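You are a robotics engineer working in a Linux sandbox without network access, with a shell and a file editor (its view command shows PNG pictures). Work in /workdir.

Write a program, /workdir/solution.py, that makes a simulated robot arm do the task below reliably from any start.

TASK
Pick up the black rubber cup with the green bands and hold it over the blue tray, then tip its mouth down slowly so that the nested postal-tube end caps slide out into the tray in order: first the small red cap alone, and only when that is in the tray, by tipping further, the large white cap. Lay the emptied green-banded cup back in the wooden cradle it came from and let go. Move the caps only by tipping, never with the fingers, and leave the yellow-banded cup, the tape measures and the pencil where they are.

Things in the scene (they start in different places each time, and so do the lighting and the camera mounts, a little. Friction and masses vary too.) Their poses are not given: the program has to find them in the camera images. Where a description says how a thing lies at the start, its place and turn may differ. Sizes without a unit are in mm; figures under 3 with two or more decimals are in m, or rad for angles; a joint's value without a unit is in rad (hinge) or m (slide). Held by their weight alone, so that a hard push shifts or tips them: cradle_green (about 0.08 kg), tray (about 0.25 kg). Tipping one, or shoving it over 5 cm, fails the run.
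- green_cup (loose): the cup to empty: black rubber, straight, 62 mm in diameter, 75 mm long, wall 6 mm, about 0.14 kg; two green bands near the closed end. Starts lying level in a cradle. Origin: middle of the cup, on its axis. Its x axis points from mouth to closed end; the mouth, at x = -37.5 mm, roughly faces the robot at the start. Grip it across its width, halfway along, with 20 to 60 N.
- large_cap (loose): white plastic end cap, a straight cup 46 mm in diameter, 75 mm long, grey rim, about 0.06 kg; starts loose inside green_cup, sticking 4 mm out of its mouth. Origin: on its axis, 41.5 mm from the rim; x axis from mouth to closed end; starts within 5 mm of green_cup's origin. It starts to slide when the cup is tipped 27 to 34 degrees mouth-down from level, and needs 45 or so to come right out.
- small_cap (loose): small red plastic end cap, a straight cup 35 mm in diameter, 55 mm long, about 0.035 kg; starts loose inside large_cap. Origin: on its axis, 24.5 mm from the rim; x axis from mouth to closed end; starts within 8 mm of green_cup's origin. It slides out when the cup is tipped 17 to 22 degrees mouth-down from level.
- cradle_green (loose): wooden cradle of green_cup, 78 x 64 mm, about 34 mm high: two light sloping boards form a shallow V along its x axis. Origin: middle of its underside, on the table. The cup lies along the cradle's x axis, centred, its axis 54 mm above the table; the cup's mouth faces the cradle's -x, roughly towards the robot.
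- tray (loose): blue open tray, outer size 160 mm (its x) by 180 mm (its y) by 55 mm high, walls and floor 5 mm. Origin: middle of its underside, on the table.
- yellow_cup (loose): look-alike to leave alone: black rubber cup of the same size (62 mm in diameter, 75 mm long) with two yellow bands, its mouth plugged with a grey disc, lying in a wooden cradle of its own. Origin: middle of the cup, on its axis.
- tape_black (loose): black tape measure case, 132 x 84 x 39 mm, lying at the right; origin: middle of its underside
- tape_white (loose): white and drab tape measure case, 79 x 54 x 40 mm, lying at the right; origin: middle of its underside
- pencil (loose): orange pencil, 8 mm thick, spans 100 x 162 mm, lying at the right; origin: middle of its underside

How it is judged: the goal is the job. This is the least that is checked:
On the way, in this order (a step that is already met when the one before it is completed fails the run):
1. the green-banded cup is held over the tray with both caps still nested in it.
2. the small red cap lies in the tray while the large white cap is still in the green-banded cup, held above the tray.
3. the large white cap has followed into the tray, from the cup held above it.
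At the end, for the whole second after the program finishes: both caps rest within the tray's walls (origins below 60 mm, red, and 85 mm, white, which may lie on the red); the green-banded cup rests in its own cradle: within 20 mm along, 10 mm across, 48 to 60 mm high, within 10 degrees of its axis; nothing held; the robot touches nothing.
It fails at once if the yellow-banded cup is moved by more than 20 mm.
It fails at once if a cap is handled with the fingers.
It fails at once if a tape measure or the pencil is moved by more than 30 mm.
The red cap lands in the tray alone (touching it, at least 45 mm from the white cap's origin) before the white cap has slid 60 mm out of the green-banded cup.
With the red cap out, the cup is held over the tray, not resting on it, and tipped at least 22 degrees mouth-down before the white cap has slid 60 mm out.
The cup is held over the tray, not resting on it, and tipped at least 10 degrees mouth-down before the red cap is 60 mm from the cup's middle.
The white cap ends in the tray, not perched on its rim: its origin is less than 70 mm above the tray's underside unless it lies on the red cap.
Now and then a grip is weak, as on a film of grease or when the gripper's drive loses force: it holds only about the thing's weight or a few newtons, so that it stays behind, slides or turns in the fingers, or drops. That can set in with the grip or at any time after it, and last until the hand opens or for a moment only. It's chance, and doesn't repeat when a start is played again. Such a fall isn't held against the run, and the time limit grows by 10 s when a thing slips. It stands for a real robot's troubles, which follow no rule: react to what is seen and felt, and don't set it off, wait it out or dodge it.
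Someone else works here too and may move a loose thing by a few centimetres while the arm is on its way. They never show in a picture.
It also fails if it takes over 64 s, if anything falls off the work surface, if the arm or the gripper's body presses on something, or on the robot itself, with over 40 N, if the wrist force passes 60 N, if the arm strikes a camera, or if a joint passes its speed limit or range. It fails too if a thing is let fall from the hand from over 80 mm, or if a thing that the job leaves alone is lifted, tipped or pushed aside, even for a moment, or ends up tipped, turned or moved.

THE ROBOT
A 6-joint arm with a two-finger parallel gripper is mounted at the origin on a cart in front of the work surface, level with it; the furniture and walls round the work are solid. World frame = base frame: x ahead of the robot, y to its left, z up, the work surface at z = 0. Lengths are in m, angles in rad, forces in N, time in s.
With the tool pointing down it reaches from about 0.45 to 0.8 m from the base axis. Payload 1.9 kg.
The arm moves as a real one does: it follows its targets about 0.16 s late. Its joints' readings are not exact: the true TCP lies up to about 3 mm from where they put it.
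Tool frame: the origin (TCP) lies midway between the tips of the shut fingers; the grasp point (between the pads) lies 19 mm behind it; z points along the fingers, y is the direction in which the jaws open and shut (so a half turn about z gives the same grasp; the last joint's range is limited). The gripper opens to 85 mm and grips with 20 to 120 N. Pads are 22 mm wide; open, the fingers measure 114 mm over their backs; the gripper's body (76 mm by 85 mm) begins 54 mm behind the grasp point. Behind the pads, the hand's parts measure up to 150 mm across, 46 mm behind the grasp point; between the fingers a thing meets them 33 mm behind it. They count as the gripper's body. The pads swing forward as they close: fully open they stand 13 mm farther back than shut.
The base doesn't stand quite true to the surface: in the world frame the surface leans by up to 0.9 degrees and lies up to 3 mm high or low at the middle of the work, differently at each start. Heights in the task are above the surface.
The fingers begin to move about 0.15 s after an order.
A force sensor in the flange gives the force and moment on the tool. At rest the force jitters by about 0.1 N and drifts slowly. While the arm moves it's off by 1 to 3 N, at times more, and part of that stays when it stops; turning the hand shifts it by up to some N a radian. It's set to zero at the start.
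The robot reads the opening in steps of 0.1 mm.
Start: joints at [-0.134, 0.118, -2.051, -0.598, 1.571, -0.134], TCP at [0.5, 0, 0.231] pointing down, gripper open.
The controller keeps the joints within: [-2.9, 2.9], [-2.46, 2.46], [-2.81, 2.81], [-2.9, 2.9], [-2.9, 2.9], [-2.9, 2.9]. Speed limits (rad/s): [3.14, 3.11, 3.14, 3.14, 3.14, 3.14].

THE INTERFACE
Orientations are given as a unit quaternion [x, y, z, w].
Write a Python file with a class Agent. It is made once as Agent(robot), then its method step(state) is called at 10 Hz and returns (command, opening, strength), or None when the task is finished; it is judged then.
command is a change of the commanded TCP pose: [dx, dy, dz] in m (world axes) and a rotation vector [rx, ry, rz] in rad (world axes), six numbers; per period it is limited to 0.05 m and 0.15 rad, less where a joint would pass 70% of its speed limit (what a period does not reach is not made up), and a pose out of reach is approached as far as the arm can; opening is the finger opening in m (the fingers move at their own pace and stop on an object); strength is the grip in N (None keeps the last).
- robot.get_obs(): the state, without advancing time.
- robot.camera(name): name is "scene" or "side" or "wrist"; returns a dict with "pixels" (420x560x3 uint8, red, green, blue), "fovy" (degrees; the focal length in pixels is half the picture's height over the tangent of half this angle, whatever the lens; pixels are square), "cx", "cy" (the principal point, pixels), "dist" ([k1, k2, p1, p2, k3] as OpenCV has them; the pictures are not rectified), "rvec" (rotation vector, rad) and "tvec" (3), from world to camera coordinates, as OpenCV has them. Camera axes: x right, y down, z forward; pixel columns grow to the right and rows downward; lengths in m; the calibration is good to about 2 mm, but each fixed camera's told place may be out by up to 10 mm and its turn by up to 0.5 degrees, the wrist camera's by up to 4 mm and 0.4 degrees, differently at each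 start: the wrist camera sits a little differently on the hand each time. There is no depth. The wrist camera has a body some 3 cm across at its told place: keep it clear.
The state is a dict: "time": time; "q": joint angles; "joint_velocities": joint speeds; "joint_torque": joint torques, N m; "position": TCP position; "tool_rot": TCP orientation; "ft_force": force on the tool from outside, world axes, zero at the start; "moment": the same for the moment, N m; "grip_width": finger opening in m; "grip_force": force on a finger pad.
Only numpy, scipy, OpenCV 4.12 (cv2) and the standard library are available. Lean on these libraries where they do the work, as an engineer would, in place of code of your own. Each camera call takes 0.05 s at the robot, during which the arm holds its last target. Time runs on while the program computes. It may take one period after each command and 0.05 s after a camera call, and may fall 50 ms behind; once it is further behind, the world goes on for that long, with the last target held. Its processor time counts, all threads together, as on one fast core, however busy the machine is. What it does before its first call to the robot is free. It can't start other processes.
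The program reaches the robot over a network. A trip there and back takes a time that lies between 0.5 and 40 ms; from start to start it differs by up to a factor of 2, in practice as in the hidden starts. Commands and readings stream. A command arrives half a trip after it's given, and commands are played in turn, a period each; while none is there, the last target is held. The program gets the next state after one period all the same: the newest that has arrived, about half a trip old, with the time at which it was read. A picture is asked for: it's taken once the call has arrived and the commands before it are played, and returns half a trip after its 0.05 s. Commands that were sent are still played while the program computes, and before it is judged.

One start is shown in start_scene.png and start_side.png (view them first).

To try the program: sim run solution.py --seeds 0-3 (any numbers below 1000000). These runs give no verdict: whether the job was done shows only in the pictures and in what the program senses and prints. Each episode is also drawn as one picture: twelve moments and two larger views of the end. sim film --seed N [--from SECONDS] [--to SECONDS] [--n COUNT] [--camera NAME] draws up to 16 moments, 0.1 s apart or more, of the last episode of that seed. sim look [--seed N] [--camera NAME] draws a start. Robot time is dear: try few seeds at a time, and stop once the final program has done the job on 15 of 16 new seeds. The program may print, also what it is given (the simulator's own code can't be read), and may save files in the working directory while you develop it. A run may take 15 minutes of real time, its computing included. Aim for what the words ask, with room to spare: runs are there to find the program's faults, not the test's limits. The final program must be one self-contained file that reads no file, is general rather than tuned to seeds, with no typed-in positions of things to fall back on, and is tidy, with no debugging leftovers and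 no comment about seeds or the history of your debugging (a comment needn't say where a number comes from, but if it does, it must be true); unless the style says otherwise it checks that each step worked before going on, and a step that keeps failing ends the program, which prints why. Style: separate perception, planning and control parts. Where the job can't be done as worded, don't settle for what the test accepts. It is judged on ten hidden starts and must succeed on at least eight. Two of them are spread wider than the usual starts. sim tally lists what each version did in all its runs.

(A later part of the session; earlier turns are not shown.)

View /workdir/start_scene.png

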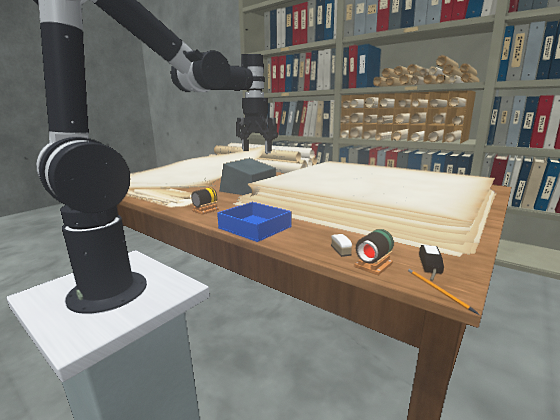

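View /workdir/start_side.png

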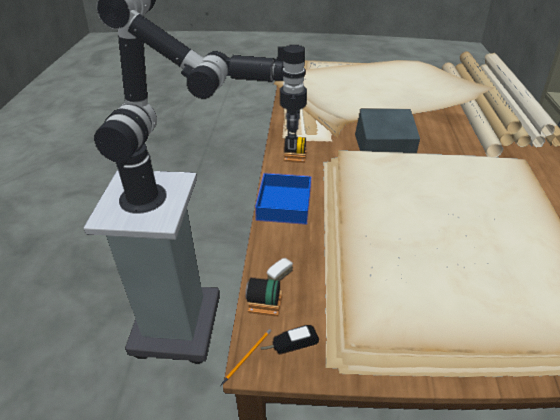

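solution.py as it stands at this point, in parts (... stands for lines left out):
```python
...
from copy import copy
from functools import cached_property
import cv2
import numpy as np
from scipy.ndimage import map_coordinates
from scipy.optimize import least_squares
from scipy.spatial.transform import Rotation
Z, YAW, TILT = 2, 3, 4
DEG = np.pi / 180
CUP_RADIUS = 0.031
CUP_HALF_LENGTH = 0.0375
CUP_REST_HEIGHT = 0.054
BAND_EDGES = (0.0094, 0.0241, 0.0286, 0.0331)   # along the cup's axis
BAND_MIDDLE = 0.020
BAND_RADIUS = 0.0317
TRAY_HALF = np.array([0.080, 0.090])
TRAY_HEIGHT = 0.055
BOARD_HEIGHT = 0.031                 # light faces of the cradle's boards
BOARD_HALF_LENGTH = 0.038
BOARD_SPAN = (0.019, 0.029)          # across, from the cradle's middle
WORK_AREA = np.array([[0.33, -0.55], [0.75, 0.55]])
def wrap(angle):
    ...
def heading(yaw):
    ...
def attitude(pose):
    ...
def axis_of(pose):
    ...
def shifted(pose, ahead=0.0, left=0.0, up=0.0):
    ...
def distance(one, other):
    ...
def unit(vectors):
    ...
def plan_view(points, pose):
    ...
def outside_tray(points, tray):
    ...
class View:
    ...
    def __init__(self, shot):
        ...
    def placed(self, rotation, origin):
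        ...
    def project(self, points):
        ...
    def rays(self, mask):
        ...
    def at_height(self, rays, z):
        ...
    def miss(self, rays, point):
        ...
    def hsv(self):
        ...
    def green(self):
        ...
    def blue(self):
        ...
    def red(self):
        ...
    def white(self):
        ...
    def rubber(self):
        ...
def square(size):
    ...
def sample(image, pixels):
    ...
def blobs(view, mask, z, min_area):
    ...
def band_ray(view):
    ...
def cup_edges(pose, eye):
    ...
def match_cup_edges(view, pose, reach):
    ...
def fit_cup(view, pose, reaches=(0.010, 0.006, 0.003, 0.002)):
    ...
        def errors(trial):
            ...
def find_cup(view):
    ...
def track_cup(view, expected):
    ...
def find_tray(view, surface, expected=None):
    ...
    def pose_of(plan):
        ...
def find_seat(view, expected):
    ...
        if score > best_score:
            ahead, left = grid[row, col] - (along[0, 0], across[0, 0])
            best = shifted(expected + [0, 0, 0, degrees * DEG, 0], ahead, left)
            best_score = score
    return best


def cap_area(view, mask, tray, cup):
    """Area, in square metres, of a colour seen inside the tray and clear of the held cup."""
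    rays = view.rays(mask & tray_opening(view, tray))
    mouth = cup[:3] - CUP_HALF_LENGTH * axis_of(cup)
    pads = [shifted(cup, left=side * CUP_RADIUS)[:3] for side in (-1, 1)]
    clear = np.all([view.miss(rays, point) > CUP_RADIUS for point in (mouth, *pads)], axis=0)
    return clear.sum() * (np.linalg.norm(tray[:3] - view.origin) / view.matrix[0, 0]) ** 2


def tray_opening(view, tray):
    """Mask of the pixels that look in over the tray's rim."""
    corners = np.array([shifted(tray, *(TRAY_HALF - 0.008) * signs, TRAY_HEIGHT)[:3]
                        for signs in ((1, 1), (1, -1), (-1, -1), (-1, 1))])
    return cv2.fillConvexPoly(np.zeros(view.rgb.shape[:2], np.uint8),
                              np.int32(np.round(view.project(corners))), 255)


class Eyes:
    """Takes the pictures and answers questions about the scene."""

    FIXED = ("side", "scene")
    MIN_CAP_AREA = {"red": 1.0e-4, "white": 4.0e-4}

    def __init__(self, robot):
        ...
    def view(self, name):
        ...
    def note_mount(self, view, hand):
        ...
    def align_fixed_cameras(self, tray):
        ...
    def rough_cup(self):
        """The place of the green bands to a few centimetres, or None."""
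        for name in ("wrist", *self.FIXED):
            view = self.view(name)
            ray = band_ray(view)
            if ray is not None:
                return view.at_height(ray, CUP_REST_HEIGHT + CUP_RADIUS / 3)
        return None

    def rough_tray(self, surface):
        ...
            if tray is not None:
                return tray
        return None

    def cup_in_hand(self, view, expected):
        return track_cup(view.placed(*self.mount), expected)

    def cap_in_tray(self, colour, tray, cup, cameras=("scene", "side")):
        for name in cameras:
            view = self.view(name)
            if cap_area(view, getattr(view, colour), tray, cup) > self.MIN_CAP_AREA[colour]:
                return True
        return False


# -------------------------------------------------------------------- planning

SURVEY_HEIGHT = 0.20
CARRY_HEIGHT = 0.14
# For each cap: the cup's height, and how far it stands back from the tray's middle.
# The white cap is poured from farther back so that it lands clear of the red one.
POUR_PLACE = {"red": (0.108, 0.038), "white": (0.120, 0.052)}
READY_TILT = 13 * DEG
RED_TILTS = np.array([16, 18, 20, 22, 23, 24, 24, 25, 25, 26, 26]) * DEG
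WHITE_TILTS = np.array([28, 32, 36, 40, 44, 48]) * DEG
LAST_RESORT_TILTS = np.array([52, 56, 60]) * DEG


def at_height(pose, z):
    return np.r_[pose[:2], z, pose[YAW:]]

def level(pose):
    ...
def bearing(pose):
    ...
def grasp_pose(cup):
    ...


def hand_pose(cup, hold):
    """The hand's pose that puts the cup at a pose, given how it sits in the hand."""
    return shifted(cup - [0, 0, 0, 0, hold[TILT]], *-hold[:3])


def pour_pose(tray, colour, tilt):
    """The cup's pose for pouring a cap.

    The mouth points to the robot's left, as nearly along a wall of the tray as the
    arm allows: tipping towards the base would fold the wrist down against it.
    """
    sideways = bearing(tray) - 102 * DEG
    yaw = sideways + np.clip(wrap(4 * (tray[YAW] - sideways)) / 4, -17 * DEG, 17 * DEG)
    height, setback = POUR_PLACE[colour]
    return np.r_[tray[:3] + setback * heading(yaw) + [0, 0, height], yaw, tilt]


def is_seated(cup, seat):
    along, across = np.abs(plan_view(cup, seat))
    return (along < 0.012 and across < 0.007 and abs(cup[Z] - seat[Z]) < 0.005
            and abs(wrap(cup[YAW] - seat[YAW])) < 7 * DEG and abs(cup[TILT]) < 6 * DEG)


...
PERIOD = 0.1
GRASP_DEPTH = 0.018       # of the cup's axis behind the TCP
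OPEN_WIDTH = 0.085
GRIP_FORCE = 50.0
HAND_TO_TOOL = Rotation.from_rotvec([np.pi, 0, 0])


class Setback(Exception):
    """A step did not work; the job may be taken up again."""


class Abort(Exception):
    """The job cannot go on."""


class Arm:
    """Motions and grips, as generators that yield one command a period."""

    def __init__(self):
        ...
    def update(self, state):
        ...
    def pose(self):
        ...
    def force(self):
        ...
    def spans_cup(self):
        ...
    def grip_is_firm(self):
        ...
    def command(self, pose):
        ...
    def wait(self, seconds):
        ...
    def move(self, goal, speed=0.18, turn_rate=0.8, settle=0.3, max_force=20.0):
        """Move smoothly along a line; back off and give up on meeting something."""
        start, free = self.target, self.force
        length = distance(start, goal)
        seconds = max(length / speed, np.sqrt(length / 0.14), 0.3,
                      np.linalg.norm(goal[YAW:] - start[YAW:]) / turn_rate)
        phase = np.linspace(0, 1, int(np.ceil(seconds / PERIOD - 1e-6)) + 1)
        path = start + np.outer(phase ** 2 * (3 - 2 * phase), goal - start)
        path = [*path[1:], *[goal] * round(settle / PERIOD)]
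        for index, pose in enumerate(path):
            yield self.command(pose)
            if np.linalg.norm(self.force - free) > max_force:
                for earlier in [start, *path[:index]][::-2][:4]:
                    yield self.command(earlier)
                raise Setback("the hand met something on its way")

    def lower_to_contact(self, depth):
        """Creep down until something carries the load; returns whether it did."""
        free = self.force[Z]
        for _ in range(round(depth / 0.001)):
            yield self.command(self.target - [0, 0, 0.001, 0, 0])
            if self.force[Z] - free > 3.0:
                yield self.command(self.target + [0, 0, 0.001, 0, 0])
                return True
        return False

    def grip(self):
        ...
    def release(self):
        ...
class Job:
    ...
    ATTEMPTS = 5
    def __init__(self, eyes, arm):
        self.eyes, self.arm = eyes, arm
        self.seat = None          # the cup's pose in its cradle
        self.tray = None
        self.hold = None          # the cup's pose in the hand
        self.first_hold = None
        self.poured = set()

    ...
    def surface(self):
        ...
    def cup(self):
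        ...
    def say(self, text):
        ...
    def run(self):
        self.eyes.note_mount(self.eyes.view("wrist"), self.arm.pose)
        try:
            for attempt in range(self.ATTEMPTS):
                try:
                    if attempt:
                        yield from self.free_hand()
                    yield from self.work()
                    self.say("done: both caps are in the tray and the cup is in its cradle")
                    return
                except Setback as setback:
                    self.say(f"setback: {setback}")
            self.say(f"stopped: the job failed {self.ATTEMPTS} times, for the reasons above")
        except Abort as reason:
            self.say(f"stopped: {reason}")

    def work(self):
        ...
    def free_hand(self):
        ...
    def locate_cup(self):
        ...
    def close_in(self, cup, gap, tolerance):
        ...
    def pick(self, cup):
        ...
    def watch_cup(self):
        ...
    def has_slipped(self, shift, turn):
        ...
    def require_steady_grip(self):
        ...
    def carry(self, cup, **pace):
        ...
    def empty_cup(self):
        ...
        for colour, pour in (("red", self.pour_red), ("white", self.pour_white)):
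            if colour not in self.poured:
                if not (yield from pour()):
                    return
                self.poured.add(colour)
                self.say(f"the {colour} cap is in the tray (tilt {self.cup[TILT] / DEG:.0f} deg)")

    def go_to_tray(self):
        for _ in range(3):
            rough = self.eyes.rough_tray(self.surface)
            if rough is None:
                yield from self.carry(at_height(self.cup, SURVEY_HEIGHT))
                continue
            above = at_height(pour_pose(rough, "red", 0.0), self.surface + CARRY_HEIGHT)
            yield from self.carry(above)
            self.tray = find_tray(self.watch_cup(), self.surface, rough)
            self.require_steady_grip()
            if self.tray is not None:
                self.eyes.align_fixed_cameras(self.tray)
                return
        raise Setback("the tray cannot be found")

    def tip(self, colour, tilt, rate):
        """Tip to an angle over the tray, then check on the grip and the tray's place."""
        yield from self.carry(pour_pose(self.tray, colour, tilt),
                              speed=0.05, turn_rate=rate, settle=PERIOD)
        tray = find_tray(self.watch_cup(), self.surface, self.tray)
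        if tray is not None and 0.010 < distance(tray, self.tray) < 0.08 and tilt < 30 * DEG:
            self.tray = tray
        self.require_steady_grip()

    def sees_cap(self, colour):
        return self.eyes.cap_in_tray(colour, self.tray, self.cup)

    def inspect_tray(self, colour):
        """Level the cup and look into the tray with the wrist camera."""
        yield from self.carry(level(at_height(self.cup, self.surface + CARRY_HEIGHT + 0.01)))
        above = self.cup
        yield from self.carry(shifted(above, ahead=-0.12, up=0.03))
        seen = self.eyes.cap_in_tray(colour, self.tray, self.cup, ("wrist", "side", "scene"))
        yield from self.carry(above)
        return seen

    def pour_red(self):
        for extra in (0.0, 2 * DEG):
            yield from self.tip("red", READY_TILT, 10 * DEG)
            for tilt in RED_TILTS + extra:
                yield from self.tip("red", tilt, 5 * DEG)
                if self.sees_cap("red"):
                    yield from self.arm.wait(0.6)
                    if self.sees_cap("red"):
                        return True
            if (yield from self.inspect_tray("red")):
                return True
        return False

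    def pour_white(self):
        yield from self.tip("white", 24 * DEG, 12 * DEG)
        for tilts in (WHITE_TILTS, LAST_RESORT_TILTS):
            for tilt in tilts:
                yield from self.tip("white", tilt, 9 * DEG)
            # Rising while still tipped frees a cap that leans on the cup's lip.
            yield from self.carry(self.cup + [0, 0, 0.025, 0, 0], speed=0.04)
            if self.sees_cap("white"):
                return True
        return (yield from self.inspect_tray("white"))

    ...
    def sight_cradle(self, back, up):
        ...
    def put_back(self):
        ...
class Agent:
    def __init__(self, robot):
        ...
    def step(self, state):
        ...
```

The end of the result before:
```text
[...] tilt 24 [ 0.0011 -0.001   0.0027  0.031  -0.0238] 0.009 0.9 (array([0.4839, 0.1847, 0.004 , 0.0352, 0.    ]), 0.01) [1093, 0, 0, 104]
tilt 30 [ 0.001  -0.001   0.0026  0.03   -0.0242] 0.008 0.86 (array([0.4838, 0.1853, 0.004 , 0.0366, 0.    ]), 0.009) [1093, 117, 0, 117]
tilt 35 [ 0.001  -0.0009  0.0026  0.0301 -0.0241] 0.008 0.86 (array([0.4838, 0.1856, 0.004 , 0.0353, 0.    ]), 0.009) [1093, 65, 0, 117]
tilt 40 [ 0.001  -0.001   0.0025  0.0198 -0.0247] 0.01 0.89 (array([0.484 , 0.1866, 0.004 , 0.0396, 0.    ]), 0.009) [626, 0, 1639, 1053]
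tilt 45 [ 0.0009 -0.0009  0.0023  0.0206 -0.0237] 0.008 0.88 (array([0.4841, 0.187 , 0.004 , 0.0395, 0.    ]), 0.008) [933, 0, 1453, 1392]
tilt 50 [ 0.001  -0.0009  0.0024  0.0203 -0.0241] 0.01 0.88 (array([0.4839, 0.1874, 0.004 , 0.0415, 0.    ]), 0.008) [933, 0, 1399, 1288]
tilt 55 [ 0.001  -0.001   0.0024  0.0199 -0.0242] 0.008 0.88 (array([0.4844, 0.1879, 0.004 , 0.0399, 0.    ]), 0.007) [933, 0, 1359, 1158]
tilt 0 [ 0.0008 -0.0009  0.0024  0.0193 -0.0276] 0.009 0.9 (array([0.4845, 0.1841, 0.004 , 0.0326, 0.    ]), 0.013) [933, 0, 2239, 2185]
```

```bash
cd /workdir; python3 - <<'E'
s=open('solution.py').read()
s=s.replace('''def tray_opening(''','''def red_at_mouth(view, cup):
    """Whether the red cap shows just in front of the cup's mouth."""
    front = cup[:3] - (CUP_HALF_LENGTH + 0.012) * axis_of(cup)
    return np.sum(view.miss(view.rays(view.red), front) < 0.015) > 3


def tray_opening(''')
s=s.replace('''            view = self.view(name)
            if cap_area(''','''            view = self.view(name)
            if colour == "red" and red_at_mouth(view, cup):
                return False
            if cap_area(''')
open('solution.py','w').write(s)
E
cat > suffix.py <<'E'

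import pickle, os
np.set_printoptions(precision=4,suppress=True,linewidth=200)
_L={'st':[],'pics':[],'ev':[]}
def _wrapf(n):
    f=globals()[n]
    def g(*a,**k):
        r=f(*a,**k); _L['ev'].append((_L['st'][-1]['time'],len(_L['pics'])-1,n,r)); return r
    globals()[n]=g
for _n in ('find_cup','track_cup','find_tray','find_seat','cap_area','red_at_mouth'): _wrapf(_n)
class _R:
    def __init__(s,r): s.r=r
    def camera(s,n):
        c=s.r.camera(n); _L['pics'].append((_L['st'][-1]['time'],n,c)); return c
_A=Agent
class Agent(_A):
    def __init__(s,r): super().__init__(_R(r))
    def step(s,st):
        _L['st'].append(st); o=super().step(st); st['target']=s.arm.target
        if o is None:
            pickle.dump(_L,open('/workdir/d/r%d.pkl'%os.getpid(),'wb')); print('log',os.getpid())
        return o
E
cat > dev.sh <<'E'
cat solution.py suffix.py > dev.py; sim run dev.py --seeds $1; sim tally | tail -2
E
cat > ev.py <<'E'
import sys,pickle,numpy as np
np.set_printoptions(precision=4,suppress=True,linewidth=200)
L=pickle.load(open('d/r%s.pkl'%sys.argv[1],'rb'))
a,b=(map(float,sys.argv[2:4]) if len(sys.argv)>2 else (0,99))
rows=[(e[0],'%.2f #%d %s %s'%e) for e in L['ev']]
if len(sys.argv)>4: rows+=[(s['time'],'%.2f   p%s tgt%s F%s w%.4f g%.1f'%(s['time'],s['position'],s['target'],s['ft_force'].round(1),s['grip_width'],s['grip_force'])) for s in L['st']]
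for t,r in sorted(rows,key=lambda r:r[0]):
    if a<=t<=b: print(r)
E
time sh dev.sh 0-3
```

```text
seed 0: ran (27.8 s)
  peaks (forces smoothed over 0.04 s; joint_speed as a share of its limit): {'wrist_N': 9.78, 'joint_speed': 0.45}
  printed:
     13.0 s: the red cap is in the tray (tilt 20 deg)
     18.7 s: the white cap is in the tray (tilt 48 deg)
     26.4 s: done: both caps are in the tray and the cup is in its cradle
    log 1273
seed 1: ran (31.51 s)
  peaks (forces smoothed over 0.04 s; joint_speed as a share of its limit): {'wrist_N': 9.68, 'joint_speed': 0.37}
  printed:
     15.3 s: the red cap is in the tray (tilt 22 deg)
     21.1 s: the white cap is in the tray (tilt 48 deg)
     30.1 s: done: both caps are in the tray and the cup is in its cradle
    log 1276
seed 2: stopped at 64.00 s: out of time (64.0 s)
  peaks (forces smoothed over 0.04 s; joint_speed as a share of its limit): {'wrist_N': 21.74, 'joint_speed': 0.45}; upsets: ['tray was moved 19 mm at 7.9 s']
  printed:
     13.1 s: the red cap is in the tray (tilt 18 deg)
     19.1 s: setback: the hand met something on its way
     42.8 s: setback: the cup slipped in the fingers
     43.5 s: setback: the hand met something on its way
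seed 3: ran (31.29 s)
  peaks (forces smoothed over 0.04 s; joint_speed as a share of its limit): {'wrist_N': 10.99, 'joint_speed': 0.57}; upsets: ['tray was moved 25 mm at 9.6 s']
  printed:
     15.2 s: the red cap is in the tray (tilt 18 deg)
     21.2 s: the white cap is in the tray (tilt 48 deg)
     29.9 s: done: both caps are in the tray and the cup is in its cradle
    log 1277
seed 0 drawn, picture: /workdir/pics/film_7_0.png
seed 1 drawn, picture: /workdir/pics/film_7_1.png
seed 2 drawn, picture: /workdir/pics/film_7_2.png
seed 3 drawn, picture: /workdir/pics/film_7_3.png
4 run
version 3, dev.py: 4 runs, on seeds 0-3; peak wrist force 22 N, highest fall 37 mm, largest shift of a thing to be left alone 0 mm
The program as it stands hasn't run.

real	1m35.527s
user	0m0.053s
sys	0m0.017s
```

```bash
cd /workdir; sim film --seed 2 --from 11.5 --to 22 --n 16 --camera scene; sim film --seed 2 --from 15 --to 22 --n 12 --camera wrist; ls -t pics | head -3
```

View /workdir/pics/film_7_2.png

```text
picture: /workdir/pics/part_0_2.png
picture: /workdir/pics/part_1_2.png
part_1_2.png
part_0_2.png
film_7_3.png
```

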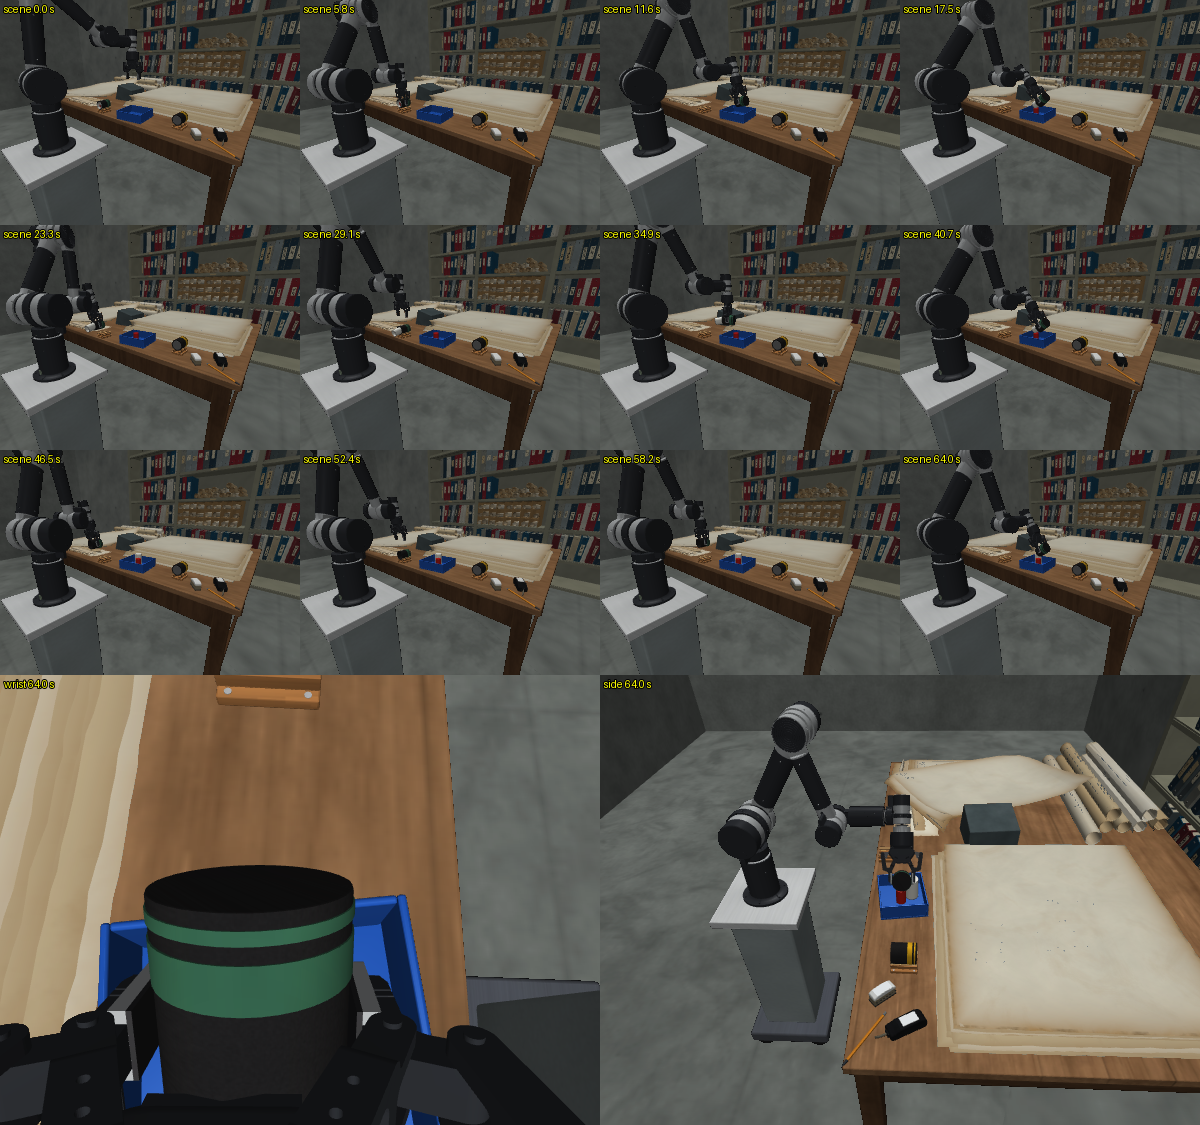

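View /workdir/pics/part_0_2.png

```bash
cd /workdir; cat > crop.py <<'E'
import sys,pickle
from solution import *
rows=[]
for k in sys.argv[1:]:
    L=pickle.load(open('d/r%s.pkl'%k,'rb'))
    tray=[e[3] for e in L['ev'] if e[2]=='find_tray' and e[3] is not None][-1]
    ims=[]
    for t,n,c in [p for p in L['pics'] if p[1]!='wrist'][-8:]:
        v=View(c);u=v.project(tray[:3]+[0,0,.06])
        im=cv2.resize(cv2.getRectSubPix(v.rgb,(110,110),tuple(u))[...,::-1],(250,250));cv2.putText(im,'%s %.1f'%(k,t),(3,15),0,.5,(255,0,255));ims.append(im)
    rows.append(np.hstack(ims+[im*0]*(8-len(ims))))
cv2.imwrite('o.png',np.vstack(rows))
E
python3 crop.py 1273 1276 1277; python3 ev.py 1276; python3 ev.py 1276 25.5 29.5 1;python3 ev.py 1273 0 7; python3 ev.py 1277 0 7
```

View /workdir/o.png

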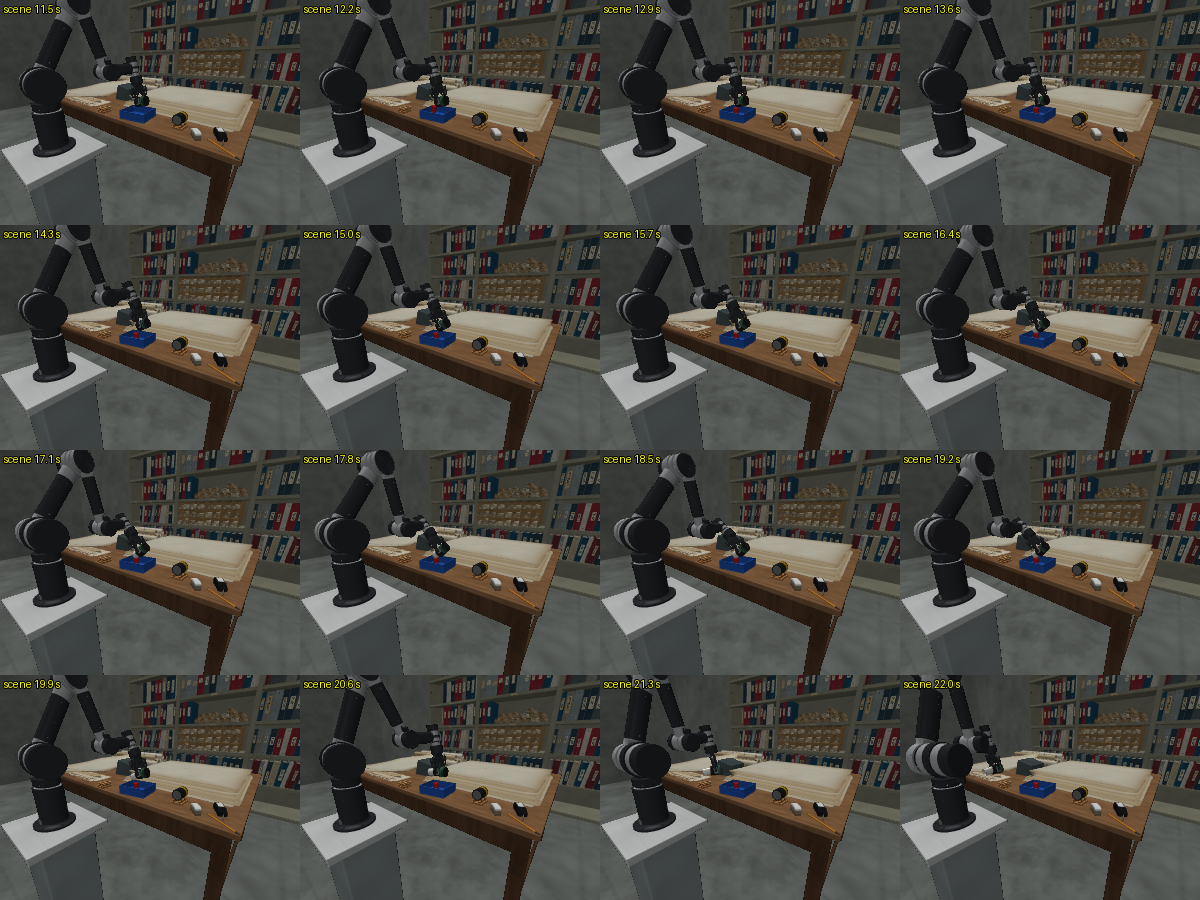

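```text
1.44 #2 find_cup [ 0.4766 -0.0995  0.0529  0.29   -0.0248]
2.62 #3 track_cup [ 0.4759 -0.1004  0.0536  0.2874 -0.0254]
3.91 #4 track_cup [ 0.476  -0.1004  0.0542  0.2889 -0.0227]
4.69 #5 track_cup [-0.0004  0.0029 -0.0008 -0.0005 -0.0266]
5.47 #6 track_cup [-0.0004  0.0029 -0.001   0.0018 -0.0221]
6.34 #7 track_cup [-0.0003  0.0029 -0.0008  0.0012 -0.0234]
6.34 #8 find_tray [ 0.5121 -0.3053  0.0002 -0.1282  0.    ]
9.70 #9 track_cup [-0.0006  0.003  -0.0011  0.0017 -0.0273]
9.70 #9 find_tray [ 0.5158 -0.2992  0.0002 -0.1236  0.    ]
9.70 #10 find_tray [ 0.5133 -0.3033  0.0002 -0.1182  0.    ]
9.70 #11 find_tray [ 0.5071 -0.3028  0.0002 -0.1304  0.    ]
11.43 #12 track_cup [-0.0004  0.0032 -0.0008 -0.001  -0.0262]
11.43 #12 find_tray [ 0.5147 -0.2984  0.0002 -0.1248  0.    ]
12.21 #13 track_cup [-0.0004  0.003  -0.0009  0.0017 -0.0262]
12.21 #13 find_tray [ 0.5148 -0.2983  0.0002 -0.1234  0.    ]
12.21 #14 red_at_mouth False
12.21 #14 cap_area 0.0
12.21 #15 red_at_mouth False
12.21 #15 cap_area 0.0
13.04 #16 track_cup [-0.0004  0.003  -0.0009  0.0025 -0.0262]
13.04 #16 find_tray [ 0.5161 -0.2982  0.0002 -0.1212  0.    ]
13.04 #17 red_at_mouth False
13.04 #17 cap_area 0.0
13.04 #18 red_at_mouth False
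13.04 #18 cap_area 0.0
13.87 #19 track_cup [-0.0003  0.0029 -0.0006  0.0033 -0.0247]
13.87 #19 find_tray [ 0.5158 -0.2981  0.0002 -0.1239  0.    ]
13.87 #20 red_at_mouth False
13.87 #20 cap_area 0.0
13.87 #21 red_at_mouth False
13.87 #21 cap_area 0.0
14.60 #22 track_cup [-0.0004  0.003  -0.0009  0.0028 -0.0268]
14.60 #22 find_tray [ 0.5162 -0.2965  0.0002 -0.1205  0.    ]
14.60 #23 red_at_mouth False
14.60 #23 cap_area 0.001486616173764782
15.35 #24 red_at_mouth False
15.35 #24 cap_area 0.001486616173764782
15.93 #25 track_cup [-0.0002  0.0029 -0.0006  0.0041 -0.0263]
15.93 #25 find_tray [ 0.5166 -0.2965  0.0002 -0.1166  0.    ]
16.62 #26 track_cup [-0.0003  0.0029 -0.0007  0.0029 -0.0268]
16.62 #26 find_tray [ 0.5162 -0.296   0.0002 -0.1227  0.    ]
17.30 #27 track_cup [-0.0003  0.003  -0.0008  0.0023 -0.0268]
17.30 #27 find_tray [ 0.5166 -0.2957  0.0002 -0.1251  0.    ]
17.98 #28 track_cup [-0.0004  0.0029 -0.0008  0.0032 -0.0287]
17.98 #28 find_tray [ 0.5166 -0.2955  0.0002 -0.1224  0.    ]
18.65 #29 track_cup [-0.0004  0.0029 -0.0007  0.003  -0.0297]
18.65 #29 find_tray [ 0.5172 -0.2942  0.0002 -0.1213  0.    ]
19.33 #30 track_cup [-0.0004  0.003  -0.0008  0.003  -0.0293]
19.33 #30 find_tray [ 0.5174 -0.2944  0.0002 -0.1139  0.    ]
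20.02 #31 track_cup [-0.0004  0.0029 -0.0007  0.0039 -0.029 ]
20.02 #31 find_tray [ 0.5174 -0.294   0.0002 -0.1137  0.    ]
21.10 #32 cap_area 0.0027883681601183993
25.28 #33 track_cup [-0.0003  0.003  -0.0007  0.0013 -0.0285]
25.28 #33 find_seat [ 0.4789 -0.0963  0.0542  0.3064  0.    ]
26.26 #34 track_cup [-0.0004  0.0029 -0.0008  0.0017 -0.027 ]
26.26 #34 find_seat [ 0.4779 -0.0966  0.0542  0.2889  0.    ]
26.93 #35 track_cup [-0.0004  0.0029 -0.0008  0.0027 -0.0278]
30.12 #36 find_cup [ 0.4792 -0.0962  0.0536  0.3078 -0.0234]
25.56   p[ 0.4215 -0.1204  0.1239] tgt[ 0.4284 -0.1164  0.1179  0.2976  0.0288] F[ 0.7  0.6 -0.9] w0.0605 g58.5
25.66   p[ 0.4238 -0.1196  0.1191] tgt[ 0.4326 -0.1146  0.1068  0.3018  0.0286] F[ 0.7  0.7 -0.5] w0.0605 g58.5
25.76   p[ 0.4264 -0.1179  0.1095] tgt[ 0.4359 -0.1132  0.0982  0.3051  0.0285] F[ 0.5  0.9 -1.2] w0.0605 g58.5
25.86   p[ 0.429  -0.1157  0.0983] tgt[ 0.4372 -0.1126  0.0948  0.3064  0.0285] F[ 1.1  1.2 -0.6] w0.0605 g58.5
25.96   p[ 0.431  -0.1134  0.0874] tgt[ 0.4372 -0.1126  0.0948  0.3064  0.0285] F[ 1.2  0.8 -0.8] w0.0605 g58.5
26.06   p[ 0.4331 -0.1121  0.0804] tgt[ 0.4372 -0.1126  0.0948  0.3064  0.0285] F[ 2.1  0.8 -1.5] w0.0605 g58.5
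26.16   p[ 0.4351 -0.112   0.0779] tgt[ 0.4372 -0.1126  0.0948  0.3064  0.0285] F[ 0.6  0.8 -1.4] w0.0605 g58.5
26.26 #34 track_cup [-0.0004  0.0029 -0.0008  0.0017 -0.027 ]
26.26 #34 find_seat [ 0.4779 -0.0966  0.0542  0.2889  0.    ]
26.26   p[ 0.4365 -0.1123  0.0779] tgt[ 0.4403 -0.1116  0.0932  0.3051  0.0284] F[ 1.   1.2 -1.3] w0.0605 g58.5
26.43   p[ 0.4374 -0.1125  0.0778] tgt[ 0.448  -0.1091  0.0892  0.3018  0.0281] F[ 0.5  0.7 -1.3] w0.0605 g58.5
26.53   p[ 0.4392 -0.112   0.077 ] tgt[ 0.4581 -0.1059  0.0839  0.2976  0.0277] F[-0.2  0.3 -1.2] w0.0605 g58.5
26.63   p[ 0.4441 -0.1105  0.0745] tgt[ 0.4682 -0.1027  0.0787  0.2934  0.0274] F[ 0.1  0.7 -0.8] w0.0605 g58.5
26.73   p[ 0.452  -0.108   0.0703] tgt[ 0.476  -0.1003  0.0746  0.2902  0.0271] F[-0.4  0.3 -0.4] w0.0605 g58.5
26.83   p[ 0.4614 -0.105   0.0653] tgt[ 0.4791 -0.0993  0.073   0.2889  0.027 ] F[-0.1  1.2 -0.8] w0.0605 g58.5
26.93 #35 track_cup [-0.0004  0.0029 -0.0008  0.0027 -0.0278]
26.93   p[ 0.4703 -0.1025  0.061 ] tgt[ 0.4791 -0.0993  0.0715  0.2889  0.0271] F[ 0.6  1.4 -0.6] w0.0605 g58.5
27.12   p[ 0.4783 -0.0998  0.0566] tgt[ 0.4791 -0.0993  0.0681  0.2889  0.0273] F[ 0.7  0.7 -0.8] w0.0605 g58.5
27.22   p[ 0.4788 -0.0994  0.0552] tgt[ 0.4791 -0.0993  0.0639  0.2889  0.0276] F[ 1.   0.6 -0.6] w0.0605 g58.5
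27.32   p[ 0.4783 -0.0991  0.0521] tgt[ 0.4791 -0.0992  0.0604  0.2889  0.0278] F[ 0.8  0.8 -0.7] w0.0605 g58.5
27.42   p[ 0.4788 -0.0992  0.0491] tgt[ 0.4791 -0.0992  0.059   0.2889  0.0278] F[ 1.   1.  -0.6] w0.0605 g58.5
27.52   p[ 0.4788 -0.0992  0.0453] tgt[ 0.4791 -0.0992  0.059   0.2889  0.0278] F[ 0.8  0.6 -0.6] w0.0605 g58.5
27.62   p[ 0.4788 -0.0992  0.0426] tgt[ 0.4791 -0.0992  0.059   0.2889  0.0278] F[ 1.   1.1 -0.7] w0.0605 g58.5
27.72   p[ 0.4789 -0.0993  0.0416] tgt[ 0.4791 -0.0992  0.059   0.2889  0.0278] F[ 0.9  1.1 -0.9] w0.0605 g58.5
27.82   p[ 0.4791 -0.0994  0.0416] tgt[ 0.4791 -0.0992  0.058   0.2889  0.0278] F[ 0.8  1.  -0.5] w0.0605 g58.5
27.92   p[ 0.4793 -0.0994  0.0416] tgt[ 0.4791 -0.0992  0.057   0.2889  0.0278] F[ 0.7  1.1 -0.8] w0.0605 g58.5
28.02   p[ 0.4793 -0.0994  0.0413] tgt[ 0.4791 -0.0992  0.056   0.2889  0.0278] F[ 0.9  1.1 -0.5] w0.0605 g58.5
28.12   p[ 0.4793 -0.0994  0.0403] tgt[ 0.4791 -0.0992  0.055   0.2889  0.0278] F[ 1.2  1.1 -0.6] w0.0605 g58.5
28.22   p[ 0.4792 -0.0994  0.0392] tgt[ 0.4791 -0.0992  0.054   0.2889  0.0278] F[ 1.1  1.4 -0.9] w0.0605 g58.5
28.32   p[ 0.4792 -0.0993  0.0382] tgt[ 0.4791 -0.0992  0.053   0.2889  0.0278] F[0.9 0.9 0. ] w0.0605 g58.6
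28.42   p[ 0.4796 -0.0992  0.0375] tgt[ 0.4791 -0.0992  0.054   0.2889  0.0278] F[0.1 1.6 3.4] w0.0605 g59.0
28.52   p[ 0.4802 -0.0994  0.0373] tgt[ 0.4791 -0.0992  0.054   0.2889  0.0278] F[-1.   1.5 10.4] w0.0605 g59.7
28.62   p[ 0.4804 -0.0995  0.0373] tgt[ 0.4791 -0.0992  0.054   0.2889  0.0278] F[-1.3  1.6  9.7] w0.0605 g59.7
28.72   p[ 0.4803 -0.0995  0.0372] tgt[ 0.4791 -0.0992  0.054   0.2889  0.0278] F[ 0.2  0.8 -0.4] w0.0630 g0.0
28.82   p[ 0.4803 -0.0995  0.0372] tgt[ 0.4791 -0.0992  0.054   0.2889  0.0278] F[0.9 0.8 0.6] w0.0766 g0.0
28.92   p[ 0.4803 -0.0995  0.0372] tgt[ 0.479  -0.0993  0.0571  0.2889  0.0278] F[0.9 0.7 0.3] w0.0849 g0.0
29.02   p[ 0.4803 -0.0995  0.0372] tgt[ 0.4788 -0.0993  0.0653  0.2889  0.0278] F[1.1 0.7 0.5] w0.0850 g0.0
29.12   p[ 0.4792 -0.0991  0.0367] tgt[ 0.4785 -0.0994  0.0773  0.2889  0.0278] F[ 1.3  1.2 -0.6] w0.0850 g0.0
29.22   p[ 0.479  -0.099   0.0413] tgt[ 0.4781 -0.0995  0.0915  0.2889  0.0278] F[ 0.   1.3 -1.1] w0.0850 g0.0
29.32   p[ 0.4794 -0.0991  0.0511] tgt[ 0.4777 -0.0997  0.1064  0.2889  0.0278] F[ 0.6  0.3 -0.5] w0.0850 g0.0
29.42   p[ 0.4788 -0.0989  0.0631] tgt[ 0.4773 -0.0998  0.1206  0.2889  0.0278] F[ 1.4  1.4 -0.3] w0.0850 g0.0
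1.43 #2 find_cup [ 0.4582  0.1156  0.0591 -0.4391 -0.0162]
2.61 #3 track_cup [ 0.458   0.1165  0.0593 -0.4369 -0.0132]
3.88 #4 track_cup [ 0.4579  0.1161  0.0597 -0.4366 -0.0107]
4.67 #5 track_cup [-0.0003 -0.001  -0.0009 -0.0002 -0.0139]
5.44 #6 track_cup [-0.0003 -0.001  -0.0009  0.0005 -0.0135]
6.32 #7 track_cup [-0.0003 -0.001  -0.0009 -0.0003 -0.0127]
6.32 #8 find_tray [ 0.5201  0.2799  0.0057 -0.2614  0.    ]
1.77 #2 find_cup [ 0.4838 -0.2694  0.0512  0.067   0.004 ]
3.06 #3 track_cup [ 0.4839 -0.2693  0.0517  0.0685  0.0054]
4.35 #4 track_cup [ 0.4839 -0.2693  0.0525  0.0693  0.0038]
5.14 #5 track_cup [-0.0002  0.     -0.0004  0.0002  0.0011]
5.94 #6 track_cup [-0.0002  0.     -0.0004  0.0005  0.0029]
6.84 #7 track_cup [-0.0002  0.0001 -0.0005  0.0002  0.0036]
6.84 #8 find_tray None
6.84 #9 find_tray None
6.84 #10 find_tray None
```

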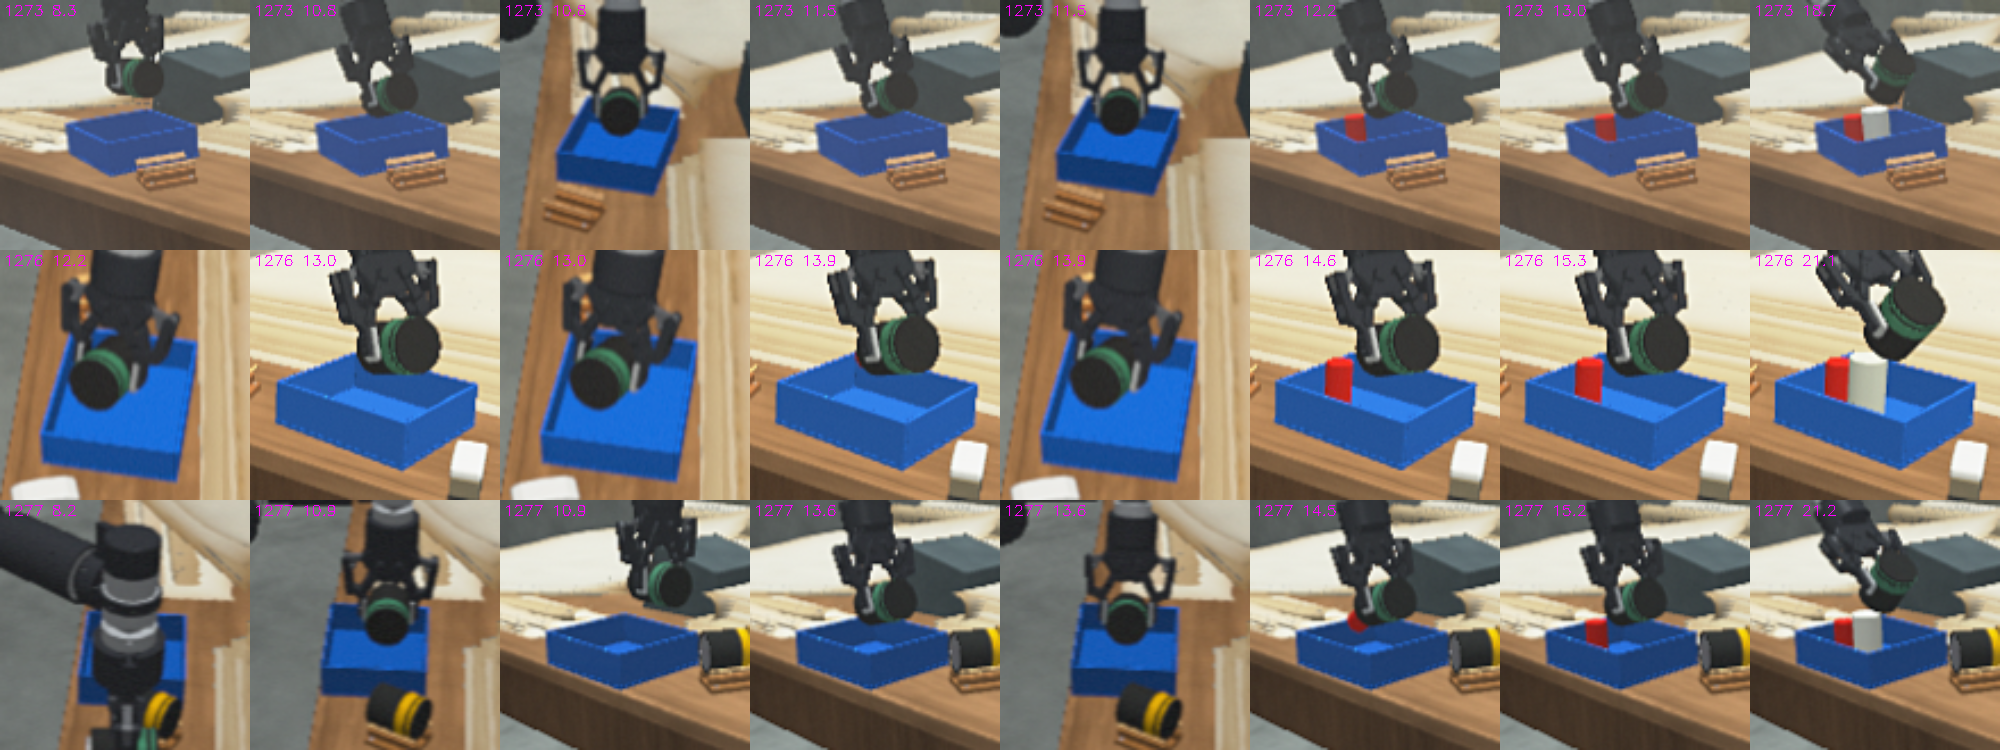

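```bash
cd /workdir; cat > ed.py <<'E'
s=open('solution.py').read()
def rep(a,b):
    global s
    assert s.count(a)==1,(s.count(a),a)
    s=s.replace(a,b)
def between(a,b,new):
    global s
    i=s.index(a);j=s.index(b,i);s=s[:i]+new+s[j:]
def save(): open('solution.py','w').write(s)
E
python3 - <<'E'
from ed import *
between('def cap_area(','def red_at_mouth','''def find_cap(view, colour, tray, cup):
    """The rough place of a cap seen in the tray, clear of the cup and the hand, or None."""
    rays = view.rays(getattr(view, colour) & tray_opening(view, tray))
    for offset, radius in HAND_AND_CUP:
        rays = rays[view.miss(rays, shifted(cup, *offset)[:3]) > radius]
    area = len(rays) * (np.linalg.norm(tray[:3] - view.origin) / view.matrix[0, 0]) ** 2
    if area < MIN_CAP_AREA[colour]:
        return None
    return view.at_height(rays.mean(axis=0), tray[Z] + 0.6 * TRAY_HEIGHT)


''')
rep('''0.55]])
''','''0.55]])
MIN_CAP_AREA = {"red": 1.0e-4, "white": 4.0e-4}   # square metres in view
# Balls (centre in the held cup's frame, radius) round the mouth, the pads and the hand.
HAND_AND_CUP = (((-CUP_HALF_LENGTH, 0, 0), CUP_RADIUS), ((0, CUP_RADIUS, 0), 0.03),
                ((0, -CUP_RADIUS, 0), 0.03), ((0, 0, 0.07), 0.07), ((0, 0, 0.15), 0.06))
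''')
rep('''    MIN_CAP_AREA = {"red": 1.0e-4, "white": 4.0e-4}

''','\n')
between('    def cap_in_tray','# ------','''    def cap_in_tray(self, colour, tray, cup, cameras=("scene", "side")):
        """The rough place of a cap that has left the cup and is in the tray, or None."""
        for name in cameras:
            view = self.view(name)
            if colour == "red" and name == "scene" and red_at_mouth(view, cup):
                return None
            place = find_cap(view, colour, tray, cup)
            if place is not None:
                return place
        return None


''')
between("# For each cap:","READY_TILT",'''POUR_HEIGHT = {"red": 0.108, "white": 0.122}
THROW = {"red": 0.065, "white": 0.043}     # from the cup's middle to where the cap lands
# Landing spots, as (ahead, left) of the tray's middle in the cup's sense. The caps land
# on end, so each gets its own lane: the white one would jam on top of the red one.
RED_SPOT = (-0.027, 0.028)
WHITE_SPOTS = ((-0.005, -0.028), (-0.005, 0.028), (-0.035, -0.028), (-0.035, 0.028))
CAP_SPACING = 0.045
''')
between("def pour_pose","def is_seated",'''def pour_frame(tray):
    """The tray's pose, turned by quarters to face the pour, and the cup's yaw for pouring.

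    The mouth points to the robot's left, as nearly along a wall of the tray as the
    arm allows: tipping towards the base would fold the wrist down against it.
    """
    sideways = bearing(tray) - 102 * DEG
    to_wall = wrap(4 * (tray[YAW] - sideways)) / 4
    return np.r_[tray[:3], sideways + to_wall, 0], sideways + np.clip(to_wall, -17 * DEG, 17 * DEG)


def landing_point(tray, spot):
    return shifted(pour_frame(tray)[0], *spot)[:3]


def pour_pose(tray, colour, spot, tilt):
    """The cup's pose for pouring a cap onto a spot."""
    yaw = pour_frame(tray)[1]
    place = landing_point(tray, spot) + THROW[colour] * heading(yaw) + [0, 0, POUR_HEIGHT[colour]]
    return np.r_[place, yaw, tilt]


def white_spot(tray, red):
    """The first spot that is clear of the red cap, or else the clearest."""
    return max(WHITE_SPOTS, key=lambda spot: min(
        np.linalg.norm((landing_point(tray, spot) - red)[:2]), CAP_SPACING))


''')
rep('''class Abort(''','''class Blocked(Setback):
    """A motion met something."""


class Abort(''')
rep('raise Setback("the hand met','raise Blocked("the hand met')
rep('''        self.poured = set()
''','''        self.spots = {"red": RED_SPOT, "white": WHITE_SPOTS[0]}
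        self.headroom = 0.0       # added to the pouring height when the cup meets something
        self.poured = set()
''')
rep('''self.arm.pose)
        try:''','''self.arm.pose)
        self.tray = self.eyes.rough_tray(0.0)
        try:''')
between("    def go_to_tray","    def inspect_tray",'''    def go_to_tray(self):
        self.headroom = 0.0
        for _ in range(3):
            if self.tray is None:     # the arm may hide it
                yield from self.carry(at_height(self.cup, SURVEY_HEIGHT))
            else:
                expected = at_height(self.tray, self.surface)
                above = pour_pose(expected, "red", RED_SPOT, 0.0)
                yield from self.carry(at_height(above, self.surface + CARRY_HEIGHT))
                tray = find_tray(self.watch_cup(), self.surface, expected)
                self.require_steady_grip()
                if tray is not None:
                    self.tray = tray
                    self.eyes.align_fixed_cameras(tray)
                    return
            self.tray = self.eyes.rough_tray(self.surface)
        raise Setback("the tray cannot be found")

    def tip(self, colour, tilt, rate):
        """Tip to an angle over the tray, then check on the grip and the tray's place."""
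        while True:
            pose = pour_pose(self.tray, colour, self.spots[colour], tilt)
            try:
                yield from self.carry(pose + [0, 0, self.headroom, 0, 0], speed=0.05,
                                      turn_rate=rate, settle=PERIOD, max_force=8.0)
                break
            except Blocked:
                self.headroom += 0.012
                if self.headroom > 0.025:
                    raise
                yield from self.carry(self.cup + [0, 0, 0.012, 0, 0], max_force=np.inf)
        tray = find_tray(self.watch_cup(), self.surface, self.tray)
        if tray is not None and 0.010 < distance(tray, self.tray) < 0.08 and tilt < 30 * DEG:
            self.tray = tray

    def sees_cap(self, colour, **where):
        return self.eyes.cap_in_tray(colour, self.tray, self.cup, **where) is not None

''')
rep('''seen = self.eyes.cap_in_tray(colour, self.tray, self.cup, ("wrist", "side", "scene"))''','''seen = self.sees_cap(colour, cameras=("wrist", "side", "scene"))''')
rep('''                        return True
            if (yield from self.inspect''','''                        return True
                self.require_steady_grip()
            if (yield from self.inspect''')
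rep('''        yield from self.tip("white", 24 * DEG, 12 * DEG)
''','''        yield from self.tip("white", CHANGE_LANE_TILT, 9 * DEG)
        self.require_steady_grip()
        red = self.eyes.cap_in_tray("red", self.tray, self.cup, cameras=("side", "scene"))
        if red is not None and white_spot(self.tray, red) != self.spots["white"]:
            self.spots["white"] = white_spot(self.tray, red)
            yield from self.tip("white", CHANGE_LANE_TILT, 9 * DEG)
''')
rep('WHITE_TILTS = np.array([28, 32,','CHANGE_LANE_TILT = 22 * DEG\nWHITE_TILTS = np.array([27, 32,')
save()
E
sed -i "s/'cap_area'/'find_cap'/; s/if o is None:/if o is None or (st['time']>62.5 and not _L.get('x') and not _L.update(x=1)):/" suffix.py
python3 - <<'E'
import pickle
from solution import *
L=pickle.load(open('d/r1277.pkl','rb'))
ims=[]
for i in (8,9):
    v=View(L['pics'][i][2]);im=v.rgb[...,::-1].copy();im[v.blue>0]=(0,255,255)
    for b in blobs(v,v.blue,.055,150): im[b>0]=(0,0,255)
    ims.append(im);print(find_tray(v,0))
cv2.imwrite('o.png',cv2.resize(np.hstack(ims),None,fx=1.6,fy=1.6))
E
```

View /workdir/o.png

```text
None
None
```

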